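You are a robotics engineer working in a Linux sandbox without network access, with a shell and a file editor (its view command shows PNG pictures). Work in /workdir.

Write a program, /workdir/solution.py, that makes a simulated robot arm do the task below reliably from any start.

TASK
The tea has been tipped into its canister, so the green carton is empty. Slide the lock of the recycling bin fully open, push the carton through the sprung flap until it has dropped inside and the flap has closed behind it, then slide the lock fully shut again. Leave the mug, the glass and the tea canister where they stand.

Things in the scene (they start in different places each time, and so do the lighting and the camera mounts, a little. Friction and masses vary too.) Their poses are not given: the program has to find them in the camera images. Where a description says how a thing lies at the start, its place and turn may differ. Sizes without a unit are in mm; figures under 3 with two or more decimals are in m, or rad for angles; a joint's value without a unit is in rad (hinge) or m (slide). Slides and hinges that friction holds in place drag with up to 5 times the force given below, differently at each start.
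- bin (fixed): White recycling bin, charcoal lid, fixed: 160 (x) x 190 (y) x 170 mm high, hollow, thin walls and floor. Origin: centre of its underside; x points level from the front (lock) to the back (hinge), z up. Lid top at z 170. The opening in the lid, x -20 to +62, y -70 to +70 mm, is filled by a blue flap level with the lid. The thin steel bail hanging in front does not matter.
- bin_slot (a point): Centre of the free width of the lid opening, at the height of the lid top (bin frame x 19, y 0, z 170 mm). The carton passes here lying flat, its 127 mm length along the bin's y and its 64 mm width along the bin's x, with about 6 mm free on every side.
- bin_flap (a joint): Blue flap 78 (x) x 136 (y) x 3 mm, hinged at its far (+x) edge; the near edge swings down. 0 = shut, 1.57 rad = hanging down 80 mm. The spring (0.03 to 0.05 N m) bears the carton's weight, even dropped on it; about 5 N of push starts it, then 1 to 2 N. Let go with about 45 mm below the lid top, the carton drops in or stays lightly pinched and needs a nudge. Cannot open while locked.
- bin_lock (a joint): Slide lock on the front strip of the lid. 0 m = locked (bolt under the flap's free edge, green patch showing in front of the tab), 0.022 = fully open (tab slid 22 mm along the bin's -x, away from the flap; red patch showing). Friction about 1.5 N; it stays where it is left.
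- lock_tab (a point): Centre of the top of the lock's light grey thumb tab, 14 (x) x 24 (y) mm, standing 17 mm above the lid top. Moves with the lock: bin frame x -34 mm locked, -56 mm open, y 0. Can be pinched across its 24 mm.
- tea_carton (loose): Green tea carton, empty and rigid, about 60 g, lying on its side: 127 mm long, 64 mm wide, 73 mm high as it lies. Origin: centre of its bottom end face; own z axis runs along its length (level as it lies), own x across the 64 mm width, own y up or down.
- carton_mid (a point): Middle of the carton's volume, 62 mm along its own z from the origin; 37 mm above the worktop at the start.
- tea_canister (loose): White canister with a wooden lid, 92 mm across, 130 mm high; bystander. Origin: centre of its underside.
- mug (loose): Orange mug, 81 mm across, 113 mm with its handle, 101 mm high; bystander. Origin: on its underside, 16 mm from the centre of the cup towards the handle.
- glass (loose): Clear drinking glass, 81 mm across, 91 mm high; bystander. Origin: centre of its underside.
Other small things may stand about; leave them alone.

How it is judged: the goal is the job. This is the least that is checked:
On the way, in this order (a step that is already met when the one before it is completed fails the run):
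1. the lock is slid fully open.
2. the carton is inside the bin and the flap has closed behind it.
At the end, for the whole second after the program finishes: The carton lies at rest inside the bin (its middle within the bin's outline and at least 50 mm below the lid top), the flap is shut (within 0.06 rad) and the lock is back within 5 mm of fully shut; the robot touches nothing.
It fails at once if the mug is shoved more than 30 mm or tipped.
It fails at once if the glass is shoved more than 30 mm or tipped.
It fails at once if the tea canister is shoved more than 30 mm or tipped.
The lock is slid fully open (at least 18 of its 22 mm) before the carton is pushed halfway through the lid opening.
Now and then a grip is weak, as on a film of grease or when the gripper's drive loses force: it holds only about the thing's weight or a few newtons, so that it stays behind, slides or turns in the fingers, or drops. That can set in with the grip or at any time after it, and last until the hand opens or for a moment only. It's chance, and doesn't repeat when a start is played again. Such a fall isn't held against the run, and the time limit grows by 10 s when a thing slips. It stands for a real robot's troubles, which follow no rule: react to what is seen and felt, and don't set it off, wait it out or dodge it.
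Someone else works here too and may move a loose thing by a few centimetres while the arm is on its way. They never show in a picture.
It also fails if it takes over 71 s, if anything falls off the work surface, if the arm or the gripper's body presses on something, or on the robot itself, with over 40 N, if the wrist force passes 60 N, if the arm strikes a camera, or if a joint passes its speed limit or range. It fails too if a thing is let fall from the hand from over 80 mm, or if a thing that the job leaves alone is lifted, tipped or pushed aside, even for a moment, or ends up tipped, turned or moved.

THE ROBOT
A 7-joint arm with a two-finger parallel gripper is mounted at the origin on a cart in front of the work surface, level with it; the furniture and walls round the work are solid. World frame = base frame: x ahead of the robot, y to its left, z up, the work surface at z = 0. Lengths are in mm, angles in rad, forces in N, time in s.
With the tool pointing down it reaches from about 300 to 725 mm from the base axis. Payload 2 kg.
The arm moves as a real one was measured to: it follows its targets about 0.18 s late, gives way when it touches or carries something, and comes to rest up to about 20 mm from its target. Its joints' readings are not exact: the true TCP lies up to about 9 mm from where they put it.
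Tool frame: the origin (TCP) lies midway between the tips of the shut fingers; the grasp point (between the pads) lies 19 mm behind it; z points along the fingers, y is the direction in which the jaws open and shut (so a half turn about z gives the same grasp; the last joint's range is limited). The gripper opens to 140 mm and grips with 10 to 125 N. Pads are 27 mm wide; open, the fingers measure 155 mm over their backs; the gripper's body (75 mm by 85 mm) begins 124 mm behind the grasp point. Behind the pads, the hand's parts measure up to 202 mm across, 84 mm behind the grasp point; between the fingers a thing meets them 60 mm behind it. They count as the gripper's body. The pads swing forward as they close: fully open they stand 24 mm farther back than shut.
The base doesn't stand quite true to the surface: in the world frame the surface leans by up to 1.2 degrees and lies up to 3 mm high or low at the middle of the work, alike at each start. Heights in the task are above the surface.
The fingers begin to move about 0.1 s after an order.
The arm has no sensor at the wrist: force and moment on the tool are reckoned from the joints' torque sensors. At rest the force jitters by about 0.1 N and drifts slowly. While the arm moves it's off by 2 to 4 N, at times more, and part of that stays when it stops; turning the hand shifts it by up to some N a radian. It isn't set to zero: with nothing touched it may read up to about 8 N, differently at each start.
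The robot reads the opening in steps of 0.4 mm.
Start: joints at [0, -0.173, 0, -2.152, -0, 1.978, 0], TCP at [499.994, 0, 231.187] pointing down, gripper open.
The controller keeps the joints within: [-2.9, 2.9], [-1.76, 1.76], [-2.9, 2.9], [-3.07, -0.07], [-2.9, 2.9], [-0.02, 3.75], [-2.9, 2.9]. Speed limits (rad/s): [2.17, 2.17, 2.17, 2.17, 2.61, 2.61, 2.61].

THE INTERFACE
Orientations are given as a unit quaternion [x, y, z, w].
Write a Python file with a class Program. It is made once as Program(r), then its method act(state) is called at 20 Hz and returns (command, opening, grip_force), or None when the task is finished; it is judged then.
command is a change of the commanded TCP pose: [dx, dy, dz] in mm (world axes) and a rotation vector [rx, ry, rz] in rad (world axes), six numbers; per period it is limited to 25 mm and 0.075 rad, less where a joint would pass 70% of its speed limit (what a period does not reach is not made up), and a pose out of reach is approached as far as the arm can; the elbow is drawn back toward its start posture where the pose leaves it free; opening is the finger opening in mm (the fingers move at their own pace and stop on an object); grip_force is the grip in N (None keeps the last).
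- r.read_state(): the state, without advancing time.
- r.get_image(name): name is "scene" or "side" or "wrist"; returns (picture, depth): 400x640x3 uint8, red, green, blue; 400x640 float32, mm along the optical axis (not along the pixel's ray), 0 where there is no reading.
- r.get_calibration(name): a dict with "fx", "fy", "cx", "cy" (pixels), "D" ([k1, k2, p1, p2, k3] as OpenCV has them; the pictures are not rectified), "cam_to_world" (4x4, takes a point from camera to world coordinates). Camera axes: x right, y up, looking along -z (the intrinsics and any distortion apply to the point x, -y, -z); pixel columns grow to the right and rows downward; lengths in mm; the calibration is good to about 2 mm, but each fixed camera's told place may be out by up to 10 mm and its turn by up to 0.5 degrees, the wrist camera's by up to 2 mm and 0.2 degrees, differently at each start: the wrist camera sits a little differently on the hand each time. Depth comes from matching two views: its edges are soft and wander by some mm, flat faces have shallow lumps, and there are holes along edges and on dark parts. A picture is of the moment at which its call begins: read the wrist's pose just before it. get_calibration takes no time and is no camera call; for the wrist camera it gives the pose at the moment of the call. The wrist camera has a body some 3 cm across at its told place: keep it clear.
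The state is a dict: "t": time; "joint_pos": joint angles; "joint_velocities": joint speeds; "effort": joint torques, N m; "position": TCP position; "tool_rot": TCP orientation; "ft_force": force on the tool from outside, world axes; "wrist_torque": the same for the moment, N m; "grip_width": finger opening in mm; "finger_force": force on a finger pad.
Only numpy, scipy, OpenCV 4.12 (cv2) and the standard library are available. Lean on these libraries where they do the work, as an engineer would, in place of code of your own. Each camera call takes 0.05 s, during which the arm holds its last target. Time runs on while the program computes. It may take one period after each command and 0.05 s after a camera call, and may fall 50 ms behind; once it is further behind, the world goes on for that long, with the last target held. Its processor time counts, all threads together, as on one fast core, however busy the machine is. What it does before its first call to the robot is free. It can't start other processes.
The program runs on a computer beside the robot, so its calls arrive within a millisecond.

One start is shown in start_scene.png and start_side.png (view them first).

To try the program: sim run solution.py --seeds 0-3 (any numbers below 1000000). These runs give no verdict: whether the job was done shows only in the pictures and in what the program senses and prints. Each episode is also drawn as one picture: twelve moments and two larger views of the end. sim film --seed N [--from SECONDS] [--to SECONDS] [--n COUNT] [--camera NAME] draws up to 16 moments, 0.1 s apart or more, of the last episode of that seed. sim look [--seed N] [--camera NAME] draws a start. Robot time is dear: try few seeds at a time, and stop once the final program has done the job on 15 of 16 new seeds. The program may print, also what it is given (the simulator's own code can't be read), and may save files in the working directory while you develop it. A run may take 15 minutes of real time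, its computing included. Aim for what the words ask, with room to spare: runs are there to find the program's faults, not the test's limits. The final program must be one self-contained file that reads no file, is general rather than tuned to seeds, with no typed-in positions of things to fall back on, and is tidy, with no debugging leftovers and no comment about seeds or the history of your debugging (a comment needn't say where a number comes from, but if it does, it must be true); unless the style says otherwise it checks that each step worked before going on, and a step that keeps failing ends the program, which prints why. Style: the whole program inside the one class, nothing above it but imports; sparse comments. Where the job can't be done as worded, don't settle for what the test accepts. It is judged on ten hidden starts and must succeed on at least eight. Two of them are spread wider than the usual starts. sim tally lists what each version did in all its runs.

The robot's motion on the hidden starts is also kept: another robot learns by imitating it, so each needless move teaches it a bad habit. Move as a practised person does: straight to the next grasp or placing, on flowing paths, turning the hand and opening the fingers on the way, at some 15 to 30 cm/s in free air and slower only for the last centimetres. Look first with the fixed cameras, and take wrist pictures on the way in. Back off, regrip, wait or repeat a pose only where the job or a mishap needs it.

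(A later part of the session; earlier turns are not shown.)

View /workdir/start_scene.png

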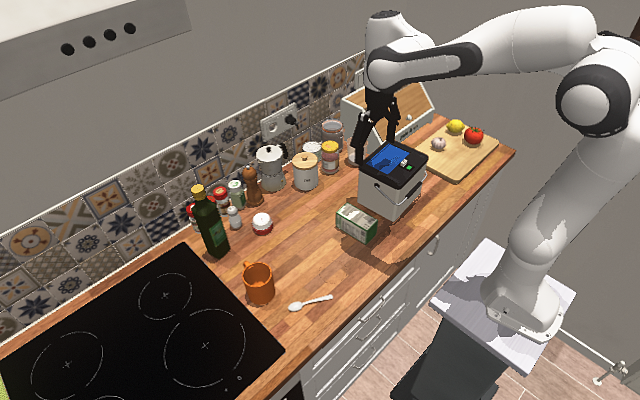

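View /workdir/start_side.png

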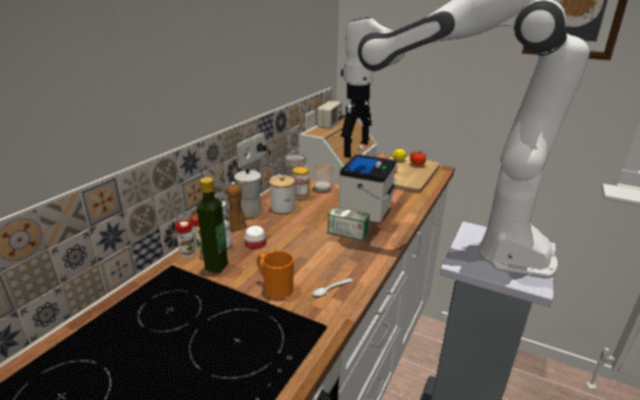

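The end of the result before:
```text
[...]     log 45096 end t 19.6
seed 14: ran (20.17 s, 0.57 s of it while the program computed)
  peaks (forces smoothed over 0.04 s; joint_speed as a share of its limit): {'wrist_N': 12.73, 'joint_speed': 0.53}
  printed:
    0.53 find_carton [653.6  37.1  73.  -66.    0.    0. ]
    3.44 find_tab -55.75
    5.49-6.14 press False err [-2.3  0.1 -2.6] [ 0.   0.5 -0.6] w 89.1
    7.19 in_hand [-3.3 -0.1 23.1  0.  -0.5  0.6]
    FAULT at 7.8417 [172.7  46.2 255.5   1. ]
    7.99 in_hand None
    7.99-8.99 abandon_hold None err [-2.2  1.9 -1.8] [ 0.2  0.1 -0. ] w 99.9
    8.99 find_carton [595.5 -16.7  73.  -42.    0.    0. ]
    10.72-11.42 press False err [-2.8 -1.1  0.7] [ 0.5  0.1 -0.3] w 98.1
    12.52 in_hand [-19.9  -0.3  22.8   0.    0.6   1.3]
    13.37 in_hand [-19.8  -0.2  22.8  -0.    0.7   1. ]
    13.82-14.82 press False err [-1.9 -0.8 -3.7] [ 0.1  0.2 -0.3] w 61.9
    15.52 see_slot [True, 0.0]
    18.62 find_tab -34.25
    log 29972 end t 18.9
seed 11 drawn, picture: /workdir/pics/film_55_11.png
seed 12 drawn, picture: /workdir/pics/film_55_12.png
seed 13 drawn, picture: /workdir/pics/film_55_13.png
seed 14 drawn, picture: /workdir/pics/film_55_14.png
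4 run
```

```bash
cd /workdir; cat > t8.py <<'E'
import pickle,numpy as np,cv2,sys
rows=[]
for k in sys.argv[1:]:
    d=pickle.load(open(f'd/r{k}.pkl','rb'));t=np.array([l['st']['t'] for l in d['log']]);P=np.array([l['pose'] for l in d['log']])
    v=np.linalg.norm(np.diff(P[:,:3],axis=0),axis=1)/np.diff(t);w=np.array([l['st']['grip_width'] for l in d['log']])
    im=np.full((380,1500,3),255,'u1')
    for y in (0,100,200,300): cv2.line(im,(0,370-y),(1500,370-y),(220,220,220))
    for tt,y,c in ((t[1:],v,(0,0,0)),(t,P[:,2],(255,0,0)),(t,w,(0,160,0)),(t,abs(P[:,3])*57,(0,0,255))): cv2.polylines(im,[np.c_[tt*95,370-y].astype('i4')],False,c,1,cv2.LINE_AA)
    rows.append(im)
cv2.imwrite('d/b.png',np.vstack(rows))
E
python3 t8.py 85240 10731 64243
cat > t9.py <<'E'
from off import *
for k in range(24):
    p=Program(R(pickle.load(open(f'd/g{k}.pkl','rb'))));o=[];m=p.match_carton
    def mm(v,fr): r=m(v,fr);o.append(('w' if 'hand' in v else 's',round(float(r[0]),2),r[1][:3,3].round().tolist()));return r
    p.match_carton=mm;p.find_carton(p.first_views);print(k,o)
E
python3 t9.py; python3 w.py 64243
```

View /workdir/d/b.png

View /workdir/pics/film_55_12.png

View /workdir/d/a.png

```text
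0 [('s', 0.54, [517.0, -52.0, 70.0]), ('w', 0.63, [533.0, -62.0, 70.0])]
1 [('s', 0.68, [493.0, 209.0, 70.0]), ('w', 0.69, [498.0, 189.0, 70.0])]
2 [('s', 0.51, [473.0, -179.0, 70.0]), ('w', 0.68, [478.0, -191.0, 70.0])]
3 [('s', 0.56, [455.0, -79.0, 70.0]), ('w', 0.64, [466.0, -110.0, 70.0])]
4 [('s', 0.63, [464.0, 201.0, 70.0]), ('w', 0.64, [470.0, 179.0, 70.0])]
5 [('s', 0.6, [542.0, 240.0, 70.0]), ('w', 0.53, [547.0, 218.0, 70.0])]
6 [('s', 0.62, [448.0, -94.0, 70.0]), ('w', 0.69, [446.0, -100.0, 70.0])]
7 [('s', 0.62, [552.0, 185.0, 70.0]), ('w', 0.25, [571.0, 166.0, 70.0])]
8 [('s', 0.7, [435.0, -193.0, 70.0]), ('w', 0.67, [432.0, -200.0, 70.0])]
9 [('s', 0.5, [567.0, -31.0, 70.0]), ('w', 0.67, [579.0, -54.0, 70.0])]
10 [('s', 0.54, [587.0, -114.0, 70.0]), ('w', 0.15, [596.0, -141.0, 70.0])]
11 [('s', 0.67, [489.0, 44.0, 70.0]), ('w', 0.66, [504.0, 40.0, 70.0])]
12 [('s', 0.58, [605.0, 75.0, 70.0]), ('w', 0.73, [620.0, 63.0, 70.0])]
13 [('s', 0.61, [503.0, 82.0, 70.0]), ('w', 0.66, [508.0, 70.0, 70.0])]
14 [('s', 0.66, [652.0, 62.0, 70.0]), ('w', 0.71, [654.0, 37.0, 70.0])]
15 [('s', 0.56, [448.0, -181.0, 70.0]), ('w', 0.67, [464.0, -197.0, 70.0])]
16 [('s', 0.51, [526.0, -106.0, 70.0]), ('w', 0.59, [532.0, -135.0, 70.0])]
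17 [('s', 0.63, [476.0, -85.0, 70.0]), ('w', 0.68, [472.0, -110.0, 70.0])]
18 [('s', 0.59, [538.0, 89.0, 70.0]), ('w', 0.71, [548.0, 73.0, 70.0])]
19 [('s', 0.62, [505.0, 290.0, 70.0]), ('w', 0.72, [521.0, 267.0, 70.0])]
20 [('s', 0.59, [512.0, -132.0, 70.0]), ('w', 0.52, [525.0, -138.0, 70.0])]
21 [('s', 0.1, [611.0, 20.0, 70.0]), ('w', 0.7, [624.0, -40.0, 70.0])]
22 [('s', 0.55, [437.0, 22.0, 70.0]), ('w', 0.58, [453.0, 7.0, 70.0])]
23 [('s', 0.59, [465.0, -85.0, 70.0]), ('w', 0.66, [474.0, -94.0, 70.0])]
```

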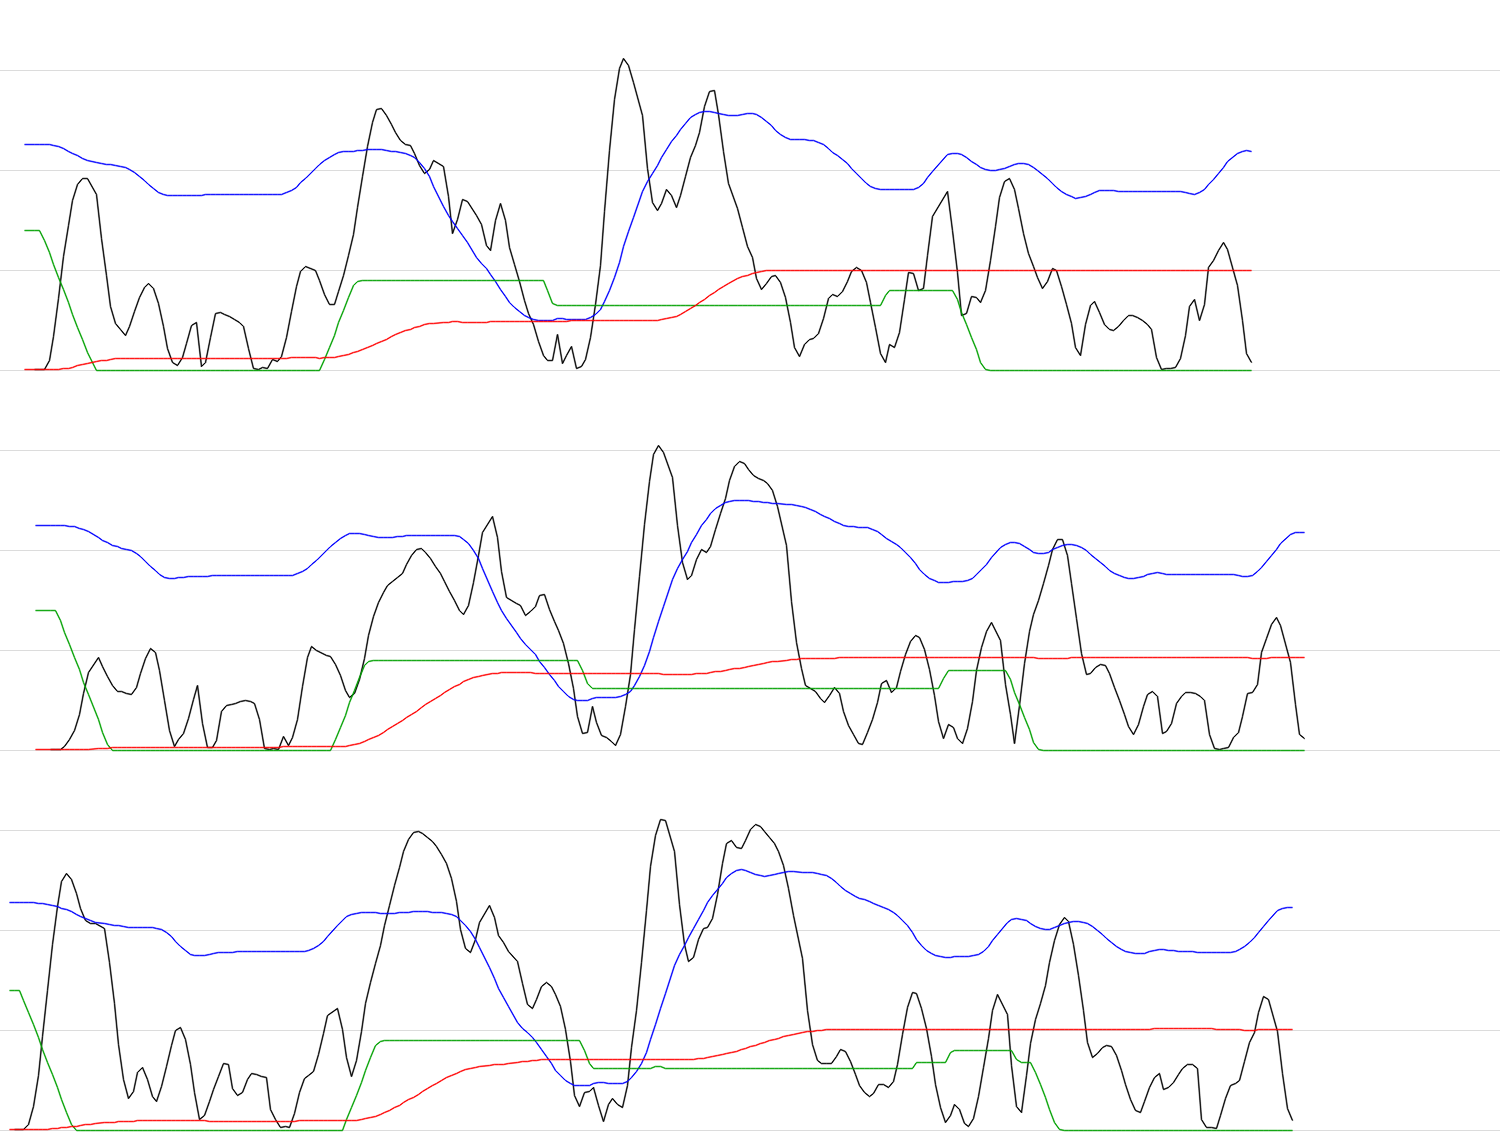

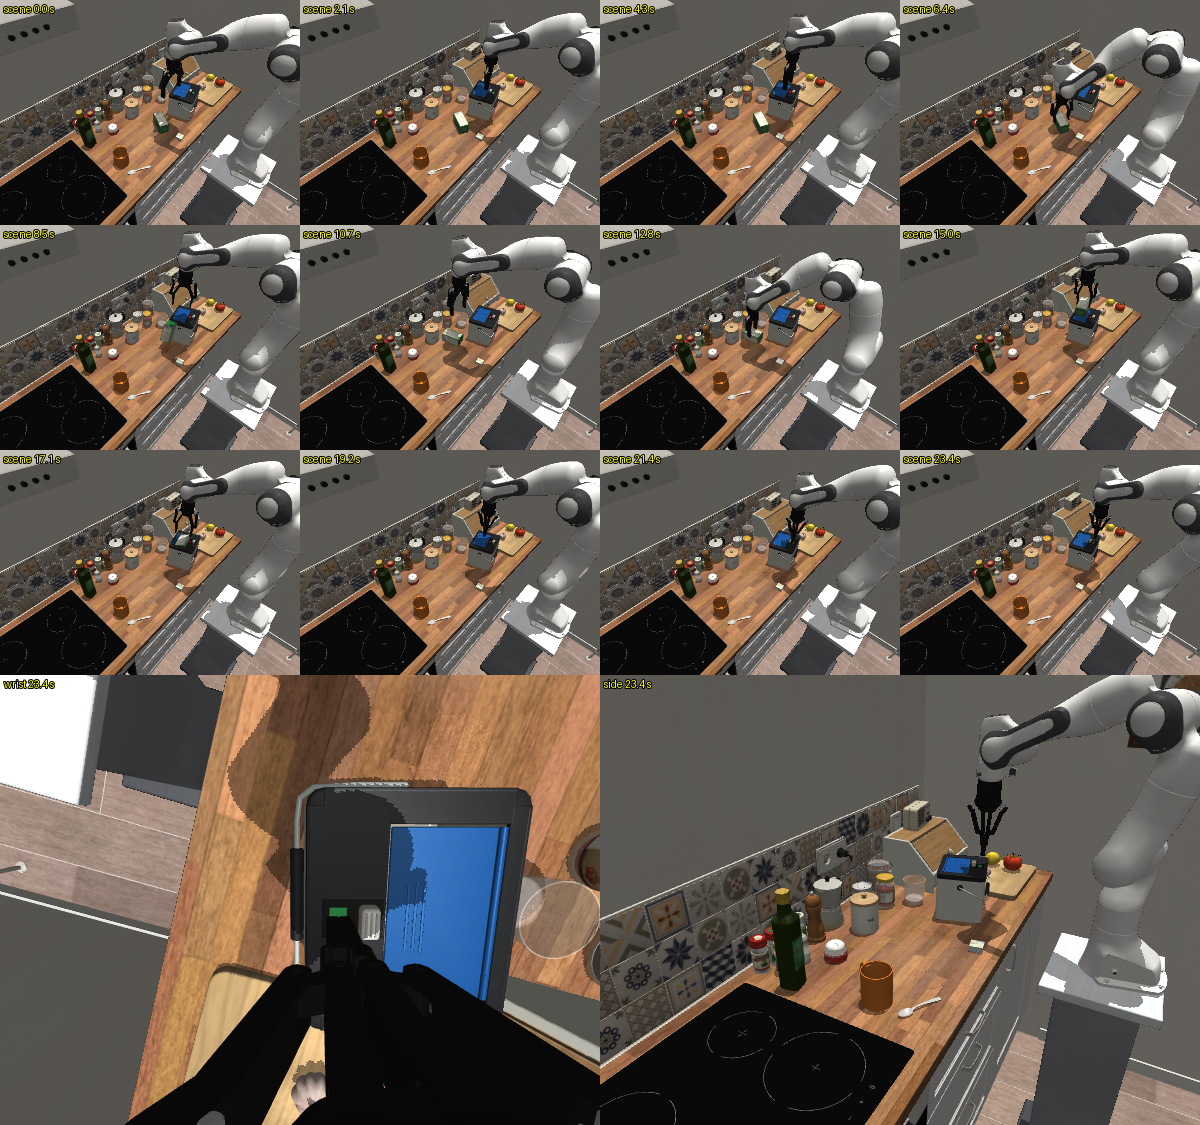

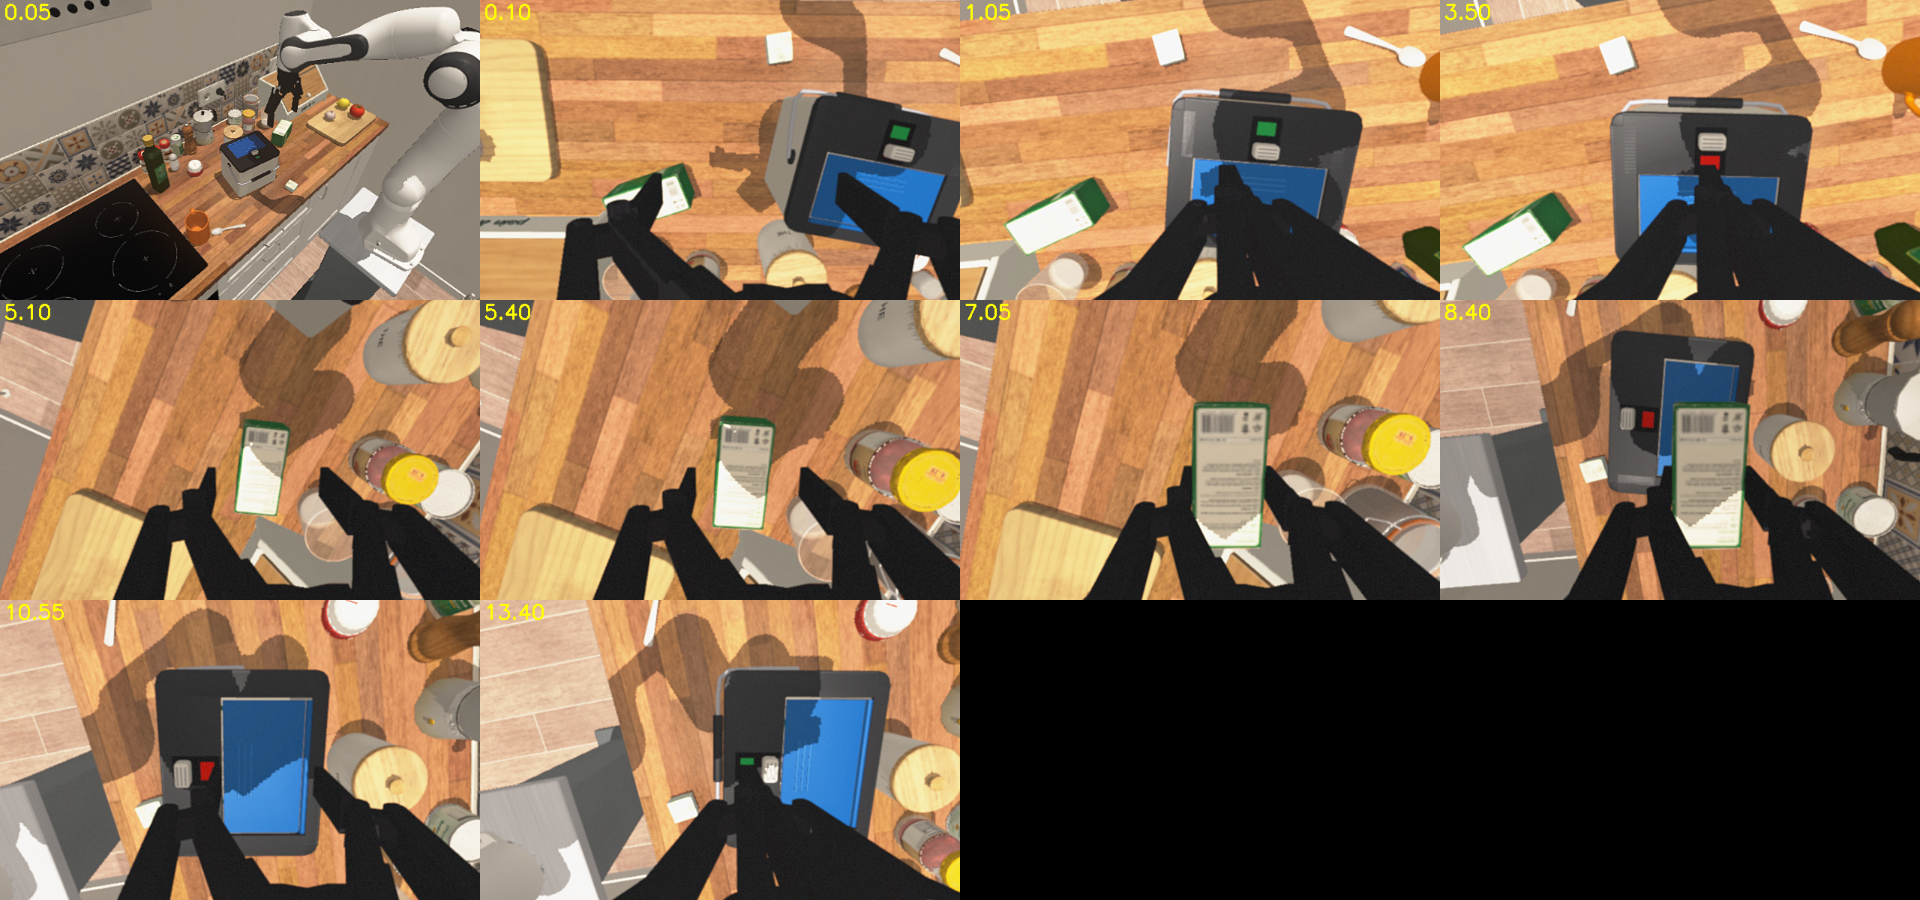

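```bash
cd /workdir; python3 - <<'E'
s=open('solution.py').read()
def rp(a,b):
    global s
    assert s.count(a)==1,a
    s=s.replace(a,b)
rp("""                top = yield from self.search()
""","""                top = yield from self.search()
            else:
                top = self.resight(self.last_view, top)
""")
rp("""        if np.linalg.norm((over - self.goal)[:2]) > 15 or abs(over[3] - self.goal[3]) > 0.3:
            travel = self.move(over)
            yield from self.wait_until_left(0.35 * travel)
""","""        if np.linalg.norm((over - self.goal)[:2]) > 15 or abs(over[3] - self.goal[3]) > 0.3:
            travel = self.move(over)
            yield from self.wait_until_left(min(0.35 * travel, 0.55))
            if (np.linalg.norm(self.obstacles(top)[:, :2] - top[:2, 3], axis=1) < 95).any():
                yield from self.wait_until_left(0.15)
                top = self.resight(self.look("wrist"), top)
                grasp = self.grasp_pose(top, self.obstacles(top))
""")
rp("""                if height < 60:
                    return None
                continue
""","""                if height > 60:
                    continue
                self.brake()
                yield from self.back_off(over[2])
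                return None
""")
rp("""    def fit_carton(self, view, top):""","""    def resight(self, view, top):
        seen = self.track_carton(view, top)
        return top if seen is None else seen

    def fit_carton(self, view, top):""")
rp("""            view["hand"] = self.matrix(self.hand_pose(state))
""","""            view["hand"] = self.matrix(self.hand_pose(state))
        self.last_view = view
""")
rp("""            if self.time_left() < 0.1 and self.pose[2] - self.goal[2] < tolerance:
                return False
        self.halt(self.DOWN)
        return True""","""            if self.time_left() < 0.1 and self.pose[2] - self.goal[2] < tolerance:
                return False
        blocked = self.time_left() > 0 or self.pose[2] - self.goal[2] > tolerance + 4
        self.halt(self.DOWN)
        return blocked""")
rp('''"""Finish a downward stroke unless it meets the force limit; then stop there and return True."""''','''"""Finish a downward stroke, stopping at the force limit. Returns whether it was blocked."""''')
rp('''"""The tab's x in the bin's frame, or None."""''','''"""The tab's x in the bin's frame, with the bin measured anew in the same picture, or None."""''')
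rp("    LID = 170.0\n","    WORK_CENTRE, WORK_HALF = np.array([530.0, 0.0]), np.array([280.0, 560.0])  # the area that is searched\n    LID, BIN_HALF = 170.0, (80.0, 95.0)\n")
rp("""        x, y, z = np.meshgrid(np.linspace(-80, 80, 15), np.linspace(-95, 95, 17), np.linspace(60, self.LID, 6))
        points = np.c_[x.ravel(), y.ravel(), z.ravel()][((abs(x) == 80) | (abs(y) == 95)).ravel()]
        points = points @ self.bin[:3, :3].T + self.bin[:3, 3]
""","""        grid = np.mgrid[-1:1:17j, -1:1:17j, 0.35:1:6j].reshape(3, -1).T
        sides = grid[abs(grid[:, :2]).max(1) > 0.99] * [*self.BIN_HALF, self.LID]
        points = sides @ self.bin[:3, :3].T + self.bin[:3, 3]
""")
rp("points[(abs(points - [520, 0, 0]) < [200, 400, 25]).all(1)]","points[(abs(points - [*self.WORK_CENTRE, 0]) < [*0.7 * self.WORK_HALF, 25]).all(1)]")
rp("(abs(p - [520, 0, self.LID]) < [300, 550, 12])","(abs(p - [*self.WORK_CENTRE, self.LID]) < [*self.WORK_HALF, 12])")
rp("self.planar(530, 0, base","self.planar(*self.WORK_CENTRE, base")
rp("area, (280, 560), 4)","area, self.WORK_HALF, 4)")
rp("4 * centre - [280, 560]","4 * centre - self.WORK_HALF")
rp("        self.bin = None\n","        self.bin = None\n")
rp("""        return flap @ self.planar(0, 0, 0, np.pi if lid_ahead""","""        # The lid reaches farther beyond the flap at the front than at the back.
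        return flap @ self.planar(0, 0, 0, np.pi if lid_ahead""")
rp("""    def refine_bin(self, view):
""","""    def refine_bin(self, view):
""")
rp('''    def grasp_pose(self, top, obstacles):''','''    def grasp_pose(self, top, obstacles):''')
rp('''    def pad_retreat(opening):
''','''    def pad_retreat(opening):
''')
open('solution.py','w').write(s)
E
cat > t10.py <<'E'
import pickle,cv2,numpy as np
d=pickle.load(open('d/r64243.pkl','rb'));v=d['views'][3]
cv2.imwrite('d/b.png',np.hstack([v['rgb'][...,::-1],cv2.applyColorMap(np.clip((v['depth']-200)*.8,0,255).astype('u1'),cv2.COLORMAP_TURBO)]))
E
python3 t10.py; sh go.sh 21-22 | grep -v -e line_up -e push; python3 t6.py 2; cat solution.py
```

View /workdir/d/b.png

```text
seed 21: ran (14.77 s, 0.42 s of it while the program computed)
  peaks (forces smoothed over 0.04 s; joint_speed as a share of its limit): {'wrist_N': 15.19, 'joint_speed': 0.54}
  printed:
    0.41 find_bin [475.8  88.7   0.   12.    0.    0. ]
    0.41 find_carton [623.3 -40.8  73.   48.    0.    0. ]
    1.12 refine_bin [501.8  88.1 169.   10.    0.    0. ]
    3.42 refine_bin [501.4  89.2 169.5  10.2   0.    0. ]
    3.42 find_tab -55.5
    3.42 track_carton [625.4 -39.3  73.6  49.4   0.    0. ]
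    3.42 grasp_pose [622.  -36.4  51.4   0.9   0.    0.2]
    4.57 track_carton [624.4 -42.5  71.1  48.1   0.    0. ]
    4.57 grasp_pose [619.4 -38.1  49.4   0.8   0.    0.3]
    5.12 track_carton [624.8 -42.5  70.8  48.2   0.    0. ]
    5.12 grasp_pose [619.8 -38.   49.2   0.8   0.    0.3]
    5.42 track_carton [625.2 -40.9  70.6  48.6   0.    0. ]
    5.42 grasp_pose [620.2 -36.5  48.9   0.8   0.    0.3]
    5.42-6.07 press False err [-0.3 -0.  -1.2] [-0.   0.3  0.5] w 89.1
    7.12 in_hand [ -0.8   4.   21.9  -0.   -0.6 -17. ]
    8.12 in_hand [ -0.6   4.1  21.8   0.   -0.5 -17.5]
    8.72-9.57 press False err [-2.  -2.1 -0.6] [-0.  -0.1  0.4] w 65.2
    10.22 see_slot [True, 0.0]
    13.22 refine_bin [501.9  87.6 169.5   9.9   0.    0. ]
    13.22 find_tab -33.75
    log 85240 end t 13.5
seed 22: ran (15.53 s, 0.08 s of it while the program computed)
  peaks (forces smoothed over 0.04 s; joint_speed as a share of its limit): {'wrist_N': 15.4, 'joint_speed': 0.51}
  printed:
    0.10 find_bin [ 491.8 -168.2    0.    15.     0.     0. ]
    0.10 find_carton [452.1   6.5  73.   30.    0.    0. ]
    1.08 refine_bin [ 521.1 -168.2  166.8    7.7    0.     0. ]
    3.48 refine_bin [ 520.7 -167.3  166.     7.9    0.     0. ]
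    3.48 find_tab -55.875
    3.48 track_carton [451.    7.4  69.7  29.8   0.    0. ]
    3.48 grasp_pose [451.    7.4  47.    0.5   0.    0. ]
    4.53 track_carton [452.7   7.4  72.2  29.6   0.    0. ]
    4.53 grasp_pose [452.7   7.4  49.5   0.5   0.    0. ]
    5.08 track_carton [453.    9.1  72.7  29.7   0.    0. ]
    5.08 grasp_pose [453.    9.1  50.    0.5   0.    0. ]
    5.38 track_carton [453.3  11.1  72.8  29.8   0.    0. ]
    5.38 grasp_pose [453.3  11.1  50.1   0.5   0.    0. ]
    5.38-6.08 press False err [-1.4  1.3 -0.1] [-0.1  0.2  0.4] w 89.1
    7.08 in_hand [ 0.   0.  24.2  0.  -1.  -0.1]
    8.63 in_hand [ 0.1 -0.  24.1  0.  -0.9  0. ]
    9.28-10.28 press False err [-2.7  0.2 -3.3] [-0.1  0.1  0.5] w 61.9
    10.93 see_slot [True, 0.0]
    13.98 refine_bin [ 519.  -168.1  165.5    7.8    0.     0. ]
    13.98 find_tab -33.5
    log 51242 end t 14.2
seed 21 drawn, picture: /workdir/pics/film_57_21.png
seed 22 drawn, picture: /workdir/pics/film_57_22.png
2 run
d/r85240.pkl bin again [0.6 0.3 0.1] -0.1 margins at entry [5.3 7.2 9.1 3.2] min [  2.5   7.2   6.    3.2 -39.2]
d/r51242.pkl bin again [0.8 0.8 0.7] -0.2 margins at entry [8.6 4.9 5.2 7.6] min [  3.4   4.5   5.2   6.  -48.4]
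import cv2
import numpy as np
from scipy import optimize
from scipy.spatial.transform import Rotation


class Program:
    """Unlock the bin, post the carton through the flap, lock the bin.

    Poses are [x, y, z, yaw, pitch, roll] in a frame levelled to the worktop. The hand frame is
    the tool frame turned over, so that its z points up. The job is a generator, one step a period.
    """

    DT, LAG = 0.05, 0.2
    WORK_CENTRE, WORK_HALF = np.array([530.0, 0.0]), np.array([280.0, 560.0])  # the area that is searched
    LID, BIN_HALF = 170.0, (80.0, 95.0)
    FLAP, FLAP_X = (84.0, 136.0), 24.0  # all that is blue, hinge included
    SLOT_X = 19.0
    TAB, TAB_HEIGHT, TAB_SHUT, TAB_OPEN = (14.0, 24.0), 17.0, -34.0, -56.0
    LENGTH, WIDTH, HEIGHT = 127.0, 64.0, 73.0
    LABEL_BORDERS = (10.0, 8.0)
    PAD_WIDTH, TIP_THICKNESS = 27.0, 15.0
    BITE = 19.0  # how far the fingertips reach down the carton's sides
    GRIP = 50.0
    DOWN = np.array([0.0, 0, -1])
    TURN_OVER = Rotation.from_rotvec([np.pi, 0, 0])
    GAIN_P, GAIN_D, GAIN_LEAD = np.repeat([[0.7, 0.95], [0.8, 0.6], [1.3, 1.1]], 3, axis=1)
    GAIN_I = np.array([0.2, 0.2, 0.08, 0.11, 0.11, 0.11])
    TRIM_LIMIT = np.repeat([15.0, 0.1], 3)

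    class Failed(Exception):
        pass

    def __init__(self, r):
        cv2.setNumThreads(1)
        self.r = r
        self.lenses, self.level = {}, {}
        self.first_views = [self.look(name) for name in ("scene", "wrist")]
        self.state = r.read_state()
        self.pose = self.hand_pose(self.state)
        self.goal, self.sent = self.pose.copy(), self.pose.copy()
        self.history = [(self.state["t"], self.pose.copy())]
        self.strokes, self.tick = [], 0
        self.error, self.trim = np.zeros(6), np.zeros(6)
        self.opening = self.state["grip_width"]
        self.size = (self.LENGTH, self.WIDTH, self.HEIGHT)
        self.bin = None
        self.job = self.run()

    def act(self, state):
        self.state = state
        self.pose = self.hand_pose(state)
        try:
            next(self.job)
        except StopIteration:
            return None
        except self.Failed as why:
            print("Stopped:", why)
            return None
        return self.servo(), self.opening, self.GRIP

    # ---- the job

    def run(self):
        self.bin = self.find_bin(self.first_views)
        top = self.find_carton(self.first_views)
        yield from self.slide_lock(self.TAB_SHUT, self.TAB_OPEN)
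        for attempt in range(6):
            if attempt or top is None:
                top = yield from self.search()
            else:
                top = self.resight(self.last_view, top)
            top = yield from self.pick(top, margin=34 if attempt else 25)
            if top is not None and (yield from self.post(top)) and (yield from self.let_go()):
                break
        else:
            raise self.Failed("the carton could not be brought into the bin")
        yield from self.slide_lock(self.TAB_OPEN, self.TAB_SHUT)
        yield from self.arrive()

    def slide_lock(self, tab, end):
        """Push the tab to one end of its travel with the shut fingertips."""
        way = np.sign(end - tab)
        unlocking = end == self.TAB_OPEN
        yaw = self.nearest_yaw(self.yaw_of(self.bin), np.pi if unlocking else np.pi / 2, self.bin[:2, 3])
        edge_on = abs(np.cos(yaw - self.yaw_of(self.bin))) > 0.7
        reach = (self.TAB[0] + (self.PAD_WIDTH if edge_on else self.TIP_THICKNESS)) / 2
        self.opening = 0.0
        for _ in range(3):
            behind = tab - way * (reach + 10)
            self.move(self.at_bin(behind, 0, 34, yaw), least=0.7)
            if unlocking:
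                yield from self.wait_until_left(0.25)
                yield from self.insist(self.refine_bin, "the flap cannot be made out")
                self.move(self.at_bin(behind, 0, 34, yaw))
            yield from self.line_up(6, left=0.25 if unlocking else 0.15)
            self.move(self.at_bin(behind, 0, 8, yaw))
            yield from self.wait_until_left(0.1)
            yield from self.push_to_stop(way * self.bin[:3, 0], self.at_bin(end - way * reach, 0, 8, yaw))
            self.move(self.at_bin(end - way * (reach + 9), 0, 8, yaw), least=0.3)
            yield from self.pause(0.1)
            self.move(self.goal + [0, 0, 40, 0, 0, 0])
            yield from self.wait_until_left(0.15 if unlocking else 0)
            tab = yield from self.insist(self.find_tab, "the lock's tab cannot be seen")
            if way * (end - tab) < 3:
                return
        raise self.Failed("the lock does not slide to its end")

    def push_to_stop(self, direction, stop):
        """Push along the direction until the hand stalls at the stop; the arm gives, so aim beyond it."""
        self.move(stop + np.r_[14 * direction, 0, 0, 0], speed=60)
        unloaded, trail = self.state["ft_force"], []
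        for _ in range(45):
            yield
            trail.append((self.pose - stop)[:3] @ direction)
            stalled = len(trail) > 3 and trail[-1] > -3.5 and trail[-1] - trail[-3] < 0.5
            if stalled or trail[-1] > 4 or (unloaded - self.state["ft_force"]) @ direction > 22:
                break
        self.halt(direction)

    def pick(self, top, margin):
        """Grip the carton near its top, across its width. Returns where it lay, or None if it was missed."""
        self.opening = self.WIDTH + margin
        grasp = self.grasp_pose(top, self.obstacles(top))
        over = np.r_[grasp[:2], max(self.goal[2], top[2, 3] + 30, self.bin[2, 3] + self.LID + 40), grasp[3:]]
        if self.goal[2] < over[2] - 30 and np.linalg.norm((over - self.goal)[:2]) > 15:
            self.move(np.r_[self.goal[:2], over[2], self.goal[3:]])
            yield from self.wait_until_left(0.3)
        if np.linalg.norm((over - self.goal)[:2]) > 15 or abs(over[3] - self.goal[3]) > 0.3:
            travel = self.move(over)
            yield from self.wait_until_left(min(0.35 * travel, 0.55))
            if (np.linalg.norm(self.obstacles(top)[:, :2] - top[:2, 3], axis=1) < 95).any():
                yield from self.wait_until_left(0.15)
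                top = self.resight(self.look("wrist"), top)
                grasp = self.grasp_pose(top, self.obstacles(top))
        self.move(np.r_[grasp[:2], top[2, 3] + 14, grasp[3:]])
        for height in (115, 60, 20, 20, 20):
            while self.pose[2] > top[2, 3] + height and self.time_left() > 0:
                yield
            view = self.look("wrist")
            seen = self.track_carton(view, top)
            if seen is None:
                if height > 60:
                    continue
                self.brake()
                yield from self.back_off(over[2])
                return None
            top, before = seen, grasp
            grasp = self.grasp_pose(top, self.obstacles(top, view))
            self.move(np.r_[grasp[:2], top[2, 3] + 14, grasp[3:]])
            if height <= 60:
                if np.linalg.norm((grasp - before) * [1, 1, 0, 60, 60, 60]) < 8:
                    break
                yield from self.line_up(5)
        yield from self.line_up(6, left=0.4)
        self.move(grasp, speed=110)
        if (yield from self.press(15, 2.5)):
            yield from self.back_off(top[2, 3] + 70)
            return None
        self.opening = 0.0
        for _ in range(20):
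            width = self.state["grip_width"]
            yield
            if self.state["finger_force"] > 5 and width - self.state["grip_width"] < 0.5:
                break
        rolled = self.state["grip_width"] > (self.WIDTH + self.HEIGHT) / 2
        self.size = (self.LENGTH, self.HEIGHT, self.WIDTH) if rolled else (self.LENGTH, self.WIDTH, self.HEIGHT)
        if not self.holding():
            self.opening = self.WIDTH + margin
            yield from self.back_off(top[2, 3] + 70)
            return None
        return top

    def post(self, top):
        """Carry the carton to the slot and push it in as far as the fingers can. Returns whether it got there."""
        picked_at = self.goal.copy()
        held = np.linalg.inv(self.matrix(self.pose)) @ self.planar(*top[:3, 3], self.pose[3])
        yaw = self.nearest_yaw(self.yaw_of(self.bin) + np.pi / 2, np.pi, self.bin[:2, 3])

        def over_slot(gap, aside=(0, 0)):
            top_face = self.matrix(self.at_bin(self.SLOT_X + aside[0], aside[1], gap + self.size[2], yaw))
            hand = self.vector(top_face @ np.linalg.inv(held))
            hand[3] = yaw + self.wrap(hand[3] - yaw)
            return hand

        lift = self.move(np.r_[self.goal[:2], max(over_slot(34)[2], self.goal[2] + 15), self.goal[3:]])
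        yield from self.carry(0.45 * lift)
        held = self.in_hand(held)
        if held is not None:
            self.move(over_slot(34))
            yield from self.carry(0.3)
        for aside in ((0, 0), (2, 4), (2, -4), (-3, 4), (-3, -4), (5, 0)):
            held = None if held is None else self.in_hand(held)
            if held is None:
                yield from self.abandon_hold(picked_at)
                return False
            self.move(over_slot(10, aside), least=0.5)
            yield from self.line_up(2.5, left=0.1)
            if not self.holding():
                continue
            deep = self.goal.copy()
            lower_tip = abs(np.sin(deep[4:])) @ [self.PAD_WIDTH, self.size[1] + self.TIP_THICKNESS] / 2
            deep[2] = self.bin[2, 3] + self.LID + 5 + lower_tip - self.pad_retreat(self.size[1])
            self.move(deep, speed=90)
            if not (yield from self.press(16, 2.5)) or self.pose[2] < deep[2] + 12:
                return True
            yield from self.back_off(over_slot(30)[2])
        raise self.Failed("the carton does not enter the slot")

    def let_go(self):
        """Release the carton and nudge it if it sticks. Returns False if it stays up on the lid."""
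        yaw = self.goal[3]
        self.opening = self.size[1] + 16
        yield from self.pause(0.15)
        self.move(self.at_bin(self.SLOT_X, 0, 36, yaw), least=0.5)
        yield from self.wait_until_left(0)
        for depth in (25, 40, 55, None):
            shut, height = self.see_slot(self.look("wrist"))
            if not shut and height < -15:
                yield from self.pause(0.3)
                shut, height = self.see_slot(self.look("wrist"))
            if shut:
                return True
            if height > 52:
                yield from self.back_off(self.bin[2, 3] + self.LID + height + 30)
                return False
            if depth is None:
                raise self.Failed("the flap does not close behind the carton")
            if height > 24:
                yield from self.back_off(self.bin[2, 3] + self.LID + height + 12)
            self.opening = 0.0
            yield from self.pause(self.state["grip_width"] / 400)
            self.move(self.at_bin(self.SLOT_X, 0, -depth, yaw), speed=120)
            yield from self.press(18, 6)
            self.move(self.at_bin(self.SLOT_X, 0, 36, yaw))
            yield from self.wait_until_left(0)
            yield from self.pause(0.1)

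    def carry(self, left):
        while self.time_left() > left and self.holding():
            yield

    def holding(self):
        return abs(self.state["grip_width"] - self.size[1]) < 6

    def in_hand(self, held):
        """The carton's top face in the hand frame, or None if it has gone or turned too far."""
        if not self.holding():
            return None
        view = self.look("wrist")
        top = self.fit_carton(view, view["hand"] @ held)
        if top is None:
            return None
        x, _, z, _, pitch, roll = self.vector(np.linalg.inv(view["hand"]) @ top)
        # The jaws square the carton and centre it where they touch it, but leave it leaning as it was gripped.
        return self.matrix([x, -0.6 * z * np.tan(roll), z, 0, pitch, roll]) if max(abs(pitch), abs(roll)) < 0.4 else None

    def abandon_hold(self, picked_at):
        """Put the carton back if it is still in the fingers, then open them and come to rest."""
< truncated lines 313-429 >
...)[3:]) * Rotation.from_euler("ZYX", self.sent[3:]).inv()
        self.sent += step
        to_world = self.level["wrist"][:3, :3].T
        return np.r_[to_world @ step[:3], to_world @ turn.as_rotvec()]

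    def pause(self, seconds):
        for _ in range(round(seconds / self.DT)):
            yield

    def wait_until_left(self, seconds):
        while self.time_left() > seconds + 1e-6:
            yield

    def arrive(self):
        yield from self.wait_until_left(0)
        yield from self.pause(self.LAG)

    def back_off(self, z):
        self.move(np.r_[self.goal[:2], z, self.goal[3:]])
        yield from self.arrive()

    def line_up(self, tolerance, left=0.0):
        """Go on as soon as the strokes are nearly done and the hand is on track sideways."""
        yield from self.wait_until_left(left)
        for _ in range(25):
            if np.linalg.norm(self.error[:2]) < tolerance and abs(self.error[3]) < tolerance / 100:
                return
            yield

    def press(self, limit, tolerance):
        """Finish a downward stroke, stopping at the force limit. Returns whether it was blocked."""
        unloaded = self.state["ft_force"][2]
        for _ in range(round(self.time_left() / self.DT) + 20):
            yield
            if self.state["ft_force"][2] - unloaded > limit:
                break
            if self.time_left() < 0.1 and self.pose[2] - self.goal[2] < tolerance:
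                return False
        blocked = self.time_left() > 0 or self.pose[2] - self.goal[2] > tolerance + 4
        self.halt(self.DOWN)
        return blocked

    def halt(self, direction):
        """Stop pushing along the direction and stay where the hand is."""
        self.goal, self.strokes = self.reference(), []
        self.goal[:3] -= direction * ((self.goal - self.pose)[:3] @ direction)
        self.trim[:3] -= direction * (self.trim[:3] @ direction)
        self.error[:3] -= direction * (self.error[:3] @ direction)
        self.history = [(self.state["t"], self.goal.copy())]

    def brake(self):
        """Replace the strokes under way with the second half of a short one."""
        now = self.reference()
        velocity = now - self.history[max(-2, -len(self.history))][1]
        n = 12
        self.goal = now + velocity * n / np.pi
        self.strokes = [(self.tick - n / 2, n, 2 * (self.goal - now))]

    # ---- geometry

    @staticmethod
    def matrix(pose):
        T = np.eye(4)
        T[:3, :3], T[:3, 3] = Rotation.from_euler("ZYX", pose[3:]).as_matrix(), pose[:3]
        return T

    @staticmethod
    def vector(T):
        return np.r_[T[:3, 3], Rotation.from_matrix(T[:3, :3]).as_euler("ZYX")]

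    @staticmethod
    def yaw_of(T):
        return np.arctan2(T[1, 0], T[0, 0])

    @staticmethod
    def wrap(angle):
        return (angle + np.pi) % (2 * np.pi) - np.pi

    def planar(self, x, y, z=0.0, yaw=0.0):
        return self.matrix([x, y, z, yaw, 0, 0])

    def hand_pose(self, state):
        T = np.eye(4)
        T[:3, :3], T[:3, 3] = (Rotation.from_quat(state["tool_rot"]) * self.TURN_OVER).as_matrix(), state["position"]
        return self.vector(self.level["wrist"] @ T)

    def fit_plane(self, points, bands):
        """The frame of the plane that most points lie on, near their frame's z = 0."""
        A = np.c_[points[:, :2], np.ones(len(points))]
        plane = np.array([0, 0, np.median(points[:, 2])])
        for band in bands:
            near = abs(points[:, 2] - A @ plane) < band
            plane = np.linalg.lstsq(A[near], points[near, 2], rcond=None)[0]
        return self.matrix([0, 0, plane[2], 0, -np.arctan(plane[0]), np.arctan(plane[1])])

    # ---- vision

    def look(self, name):
        state = self.r.read_state()
        c = self.r.get_calibration(name)
        rgb, depth = self.r.get_image(name)
        camera = np.array(c["cam_to_world"]) @ np.diag([1, -1, -1, 1])
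        K = np.array([[c["fx"], 0, c["cx"]], [0, c["fy"], c["cy"]], [0, 0, 1]])
        if name not in self.lenses:
            self.lenses[name] = cv2.initUndistortRectifyMap(K, np.asarray(c["D"]), None, K, depth.shape[::-1], cv2.CV_32FC1)
        maps = self.lenses[name]
        view = dict(K=K, camera=camera, rgb=cv2.remap(rgb, *maps, cv2.INTER_LINEAR),
                    depth=cv2.remap(depth, *maps, cv2.INTER_NEAREST))
        if name not in self.level:
            points = self.cloud(view, 3)[0]
            points = points[(abs(points - [*self.WORK_CENTRE, 0]) < [*0.7 * self.WORK_HALF, 25]).all(1)]
            self.level[name] = np.linalg.inv(self.fit_plane(points, (20, 10, 5, 4)))
        view["camera"] = self.level[name] @ camera
        if name == "wrist":
            view["hand"] = self.matrix(self.hand_pose(state))
        self.last_view = view
        return view

    @staticmethod
    def cloud(view, stride, frame=np.eye(4)):
        v, u = np.nonzero(view["depth"][::stride, ::stride])
        v, u = v * stride, u * stride
        T = np.linalg.inv(frame) @ view["camera"]
        rays = np.c_[u, v, np.ones(len(u))] @ (T[:3, :3] @ np.linalg.inv(view["K"])).T
        return rays * view["depth"][v, u, None] + T[:3, 3], view["rgb"][v, u]

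    @staticmethod
    def plan(view, frame, half, pixel):
        """The view as it falls on the frame's xy plane: colours, heights (NaN if unseen), x and y."""
        x, y = (pixel * np.arange(-round(h / pixel), round(h / pixel) + 1) for h in half)
        T = np.linalg.inv(view["camera"]) @ frame
        H = view["K"] @ T[:3, [0, 1, 3]] @ [[pixel, 0, x[0]], [0, pixel, y[0]], [0, 0, 1]]
        rgb = cv2.warpPerspective(view["rgb"], H, (len(x), len(y)), flags=cv2.WARP_INVERSE_MAP | cv2.INTER_LINEAR)
        depth = cv2.warpPerspective(view["depth"], H, (len(x), len(y)), flags=cv2.WARP_INVERSE_MAP | cv2.INTER_NEAREST)
        x, y = np.meshgrid(x, y)
        height = np.linalg.inv(T)[2, 3] * (1 - depth / (T[2, 0] * x + T[2, 1] * y + T[2, 3]))
        return rgb, np.where(depth > 0, height, np.nan), x, y

    @staticmethod
    def tint(rgb, channel):
        """How much green (1) or blue (2) outweighs red, whatever the light."""
        rgb = rgb.astype(np.float32)
        return (rgb[..., channel] - rgb[..., 0]) / (rgb[..., channel] + rgb[..., 0] + 20)

    def is_blue(self, rgb):
        return (self.tint(rgb, 2) > 0.18) & (rgb[..., 2] > rgb[..., 1])

    def is_green(self, rgb):
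        return (self.tint(rgb, 1) > 0.08) & (rgb[..., 1] > rgb[..., 2])

    def match_box(self, evidence, pixel, size, yaws):
        """Place a rectangle on a square map of evidence for (+1) and against (-1) it."""
        n = len(evidence)
        centre = (n - 1) / 2
        kernel = tuple(2 * round((s / pixel - 1) / 2) + 1 for s in size[:2])
        best = -np.inf, None
        for yaw in yaws:
            turned = cv2.warpAffine(evidence.astype(np.float32), cv2.getRotationMatrix2D((centre, centre), np.degrees(yaw), 1), (n, n))
            score = cv2.blur(turned, kernel, borderType=cv2.BORDER_CONSTANT)
            if score.max() > best[0]:
                best = score.max(), yaw, score
        peak, yaw, score = best
        y, x = (np.argwhere(score >= peak - 0.01).mean(0) - centre) * pixel
        return peak, self.planar(0, 0, 0, yaw) @ self.planar(x, y)

    def snap_box(self, view, frame, size, inside, x_sides=(-1, 1)):
        """Shift a rectangle onto the edges at which the feature inside(rgb) falls off, or None."""
        pixel = 0.5
        for span in (9, 4):
            rgb, height, x, y = self.plan(view, frame, np.add(size[:2], 2 * span + 4) / 2, pixel)
            feature = cv2.GaussianBlur(inside(rgb), (0, 0), 1.5)
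            hidden = cv2.dilate(((height > 8) | (rgb.max(2) == 0)).astype(np.uint8), np.ones((9, 9), np.uint8)) > 0
            rows = []
            for axis, (f, h, across, along) in enumerate(((feature, hidden, x[0], y[:, 0]), (feature.T, hidden.T, y[:, 0], x[0]))):
                lines = np.nonzero(abs(along) < size[1 - axis] / 2 - 4)[0][::4]
                slope = np.where(h[lines], 0, np.gradient(f[lines], pixel, axis=1))
                for side in (-1, 1) if axis else x_sides:
                    offset = across - side * size[axis] / 2
                    fall = -side * slope * (abs(offset) <= span)
                    found = fall.max(1) > 0.03
                    lever = along[lines][found] * (1 if axis else -1)
                    rows.append(np.c_[np.tile(np.eye(2)[axis], (len(lever), 1)), lever / 50, offset[fall.argmax(1)][found]])
            rows = np.vstack(rows)
            if rows[:, :2].sum(0).min() < 6:
                return None
            A, b = rows[:, :3], rows[:, 3]
            start = [np.median(b[A[:, axis] > 0]) for axis in (0, 1)] + [0]
            fit = optimize.least_squares(lambda p: A @ p - b, start, lambda p: A, loss="cauchy", f_scale=span / 5, max_nfev=15)
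            frame = frame @ self.planar(fit.x[0], fit.x[1], 0, fit.x[2] / 50)
        return frame if A[abs(fit.fun) < 2, :2].sum(0).min() >= 6 else None

    def find_bin(self, views):
        clouds = [self.cloud(view, 2) for view in views]
        blue = [p[self.is_blue(c) & (abs(p - [*self.WORK_CENTRE, self.LID]) < [*self.WORK_HALF, 12]).all(1)] for p, c in clouds]
        blue = next((b for b in blue if len(b) > 40), None)
        if blue is None:
            raise self.Failed("the bin cannot be found")
        frame = self.planar(*np.median(blue[:, :2], 0), self.LID)
        evidence = 0
        for view in views:
            rgb, height, _, _ = self.plan(view, frame, (130, 130), 2)
            evidence = evidence + np.where(self.is_blue(rgb), 1, -1.0 * (height < 12))
        flap = frame @ self.match_box(evidence, 2, self.FLAP, np.radians(np.arange(0, 180, 3)))[1]
        lid_ahead = 0
        for view in views:
            _, height, x, _ = self.plan(view, flap, (92, 70), 4)
            lid_ahead += np.sum((np.sign(x) * (height > -15) - np.sign(x) * (height < -15))[abs(x) > 70])
        # The lid reaches farther beyond the flap at the front than at the back.
        return flap @ self.planar(0, 0, 0, np.pi if lid_ahead > 0 else 0) @ self.planar(-self.FLAP_X, 0, -self.LID)

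    def refine_bin(self, view):
        flap = self.bin @ self.planar(self.FLAP_X, 0, self.LID)
        rgb, height, _, _ = self.plan(view, flap, (50, 80), 2)
        on_flap = self.is_blue(rgb) & (abs(height) < 15)
        if on_flap.sum() < 200:
            return None
        flap = flap @ self.planar(0, 0, np.median(height[on_flap]))
        rgb, height, _, _ = self.plan(view, flap, (110, 110), 2)
        evidence = np.where(self.is_blue(rgb), 1, -1.0 * (height < 8))
        flap = flap @ self.match_box(evidence, 2, self.FLAP, np.radians(np.arange(-12, 13, 3)))[1]
        flap = self.snap_box(view, flap, self.FLAP, lambda c: self.tint(c, 2), x_sides=(-1,))
        if flap is not None:
            self.bin = flap @ self.planar(-self.FLAP_X, 0, -self.LID)
        return flap

    def find_tab(self, view):
        """The tab's x in the bin's frame, with the bin measured anew in the same picture, or None."""
        self.refine_bin(view)
        middle = (self.TAB_OPEN + self.TAB_SHUT) / 2
        rgb, height, _, _ = self.plan(view, self.bin @ self.planar(middle, 0, self.LID + self.TAB_HEIGHT), (30, 30), 0.5)
        grey = rgb.min(2)
        light = (grey > 0.6 * np.percentile(grey, 97)) & ~(abs(height) > 6)
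        score, place = self.match_box(np.where(light, 1, -1.0 * (height < 8)), 0.5, self.TAB, [0])
        return middle + place[0, 3] if score > 0.3 else None

    def see_slot(self, view):
        """Whether the flap is shut and bare, and how far above the lid anything in the slot stands."""
        slot = self.bin @ self.planar(self.SLOT_X, 0, self.LID)
        points, colours = self.cloud(view, 2, slot)
        within = (abs(points) < [32, 60, 100]).all(1) & (colours.max(1) > 45)
        points, blue = points[within], self.is_blue(colours[within])
        free_edge = points[blue & (points[:, 0] < -15), 2]
        if len(free_edge) > 40 and blue.mean() > 0.7 and np.median(free_edge) > -4.5:
            return True, 0.0
        return False, np.percentile(points[~blue, 2], 70) if (~blue).sum() > 100 else -self.LID

    def top_evidence(self, view, frame, half, pixel):
        height = self.plan(view, frame, half, pixel)[1]
        filled = cv2.medianBlur(np.nan_to_num(height, nan=100).astype(np.float32), 3)
        flat = np.hypot(*np.gradient(cv2.blur(filled, (3, 3)), pixel)) < 0.5
        return (abs(filled) < 10) * np.where(flat, 1, 0.2) - (filled < -12)

    def find_carton(self, views):
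        """The frame of the carton's top face, on the worktop or on the bin's lid, or None."""
        best, found = 0.15, None
        for view in views:
            points, colours = self.cloud(view, 2)
            green = points[self.is_green(colours)]
            for base in (0, self.LID):
                area = self.planar(*self.WORK_CENTRE, base + self.HEIGHT - 3)
                tops = self.top_evidence(view, area, self.WORK_HALF, 4) > 0.5
                _, _, stats, centres = cv2.connectedComponentsWithStats(tops.astype(np.uint8))
                for centre in centres[1:][stats[1:, cv2.CC_STAT_AREA] >= 30]:
                    frame = area @ self.planar(*(4 * centre - self.WORK_HALF))
                    if (abs(green - frame[:3, 3]) < [80, 80, 62]).all(1).sum() < 4:
                        continue
                    score, top = self.match_carton(view, frame)
                    if score > best:
                        best, found = score, top @ self.planar(0, 0, 3)
        return found

    def match_carton(self, view, frame):
        score, place = self.match_box(self.top_evidence(view, frame, (150, 150), 3), 3, self.size, np.radians(np.arange(-90, 90, 6)))
        return score, frame @ place

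    def track_carton(self, view, top):
        score, top = self.match_carton(view, top)
        top = self.fit_carton(view, top) if score > 0.3 else None
        return None if top is None else self.planar(*top[:3, 3], self.yaw_of(top))

    def resight(self, view, top):
        seen = self.track_carton(view, top)
        return top if seen is None else seen

    def fit_carton(self, view, top):
        """Fit the top face's plane and outline, then the edges of its white label if they show."""
        points = self.cloud(view, 3, top)[0]
        points = points[(abs(points) < [self.size[0] / 2 - 8, self.size[1] / 2 - 8, 25]).all(1)]
        if len(points) < 60:
            return None
        top = top @ self.fit_plane(points, (15, 6, 3))
        score, place = self.match_box(self.top_evidence(view, top, (100, 100), 2), 2, self.size, np.radians([-6, -3, 0, 3, 6]))
        if score < 0.25:
            return None
        label = self.snap_box(view, top @ place, np.subtract(self.size[:2], self.LABEL_BORDERS), lambda c: -np.maximum(self.tint(c, 1), 0))
        return top @ place if label is None else label
```

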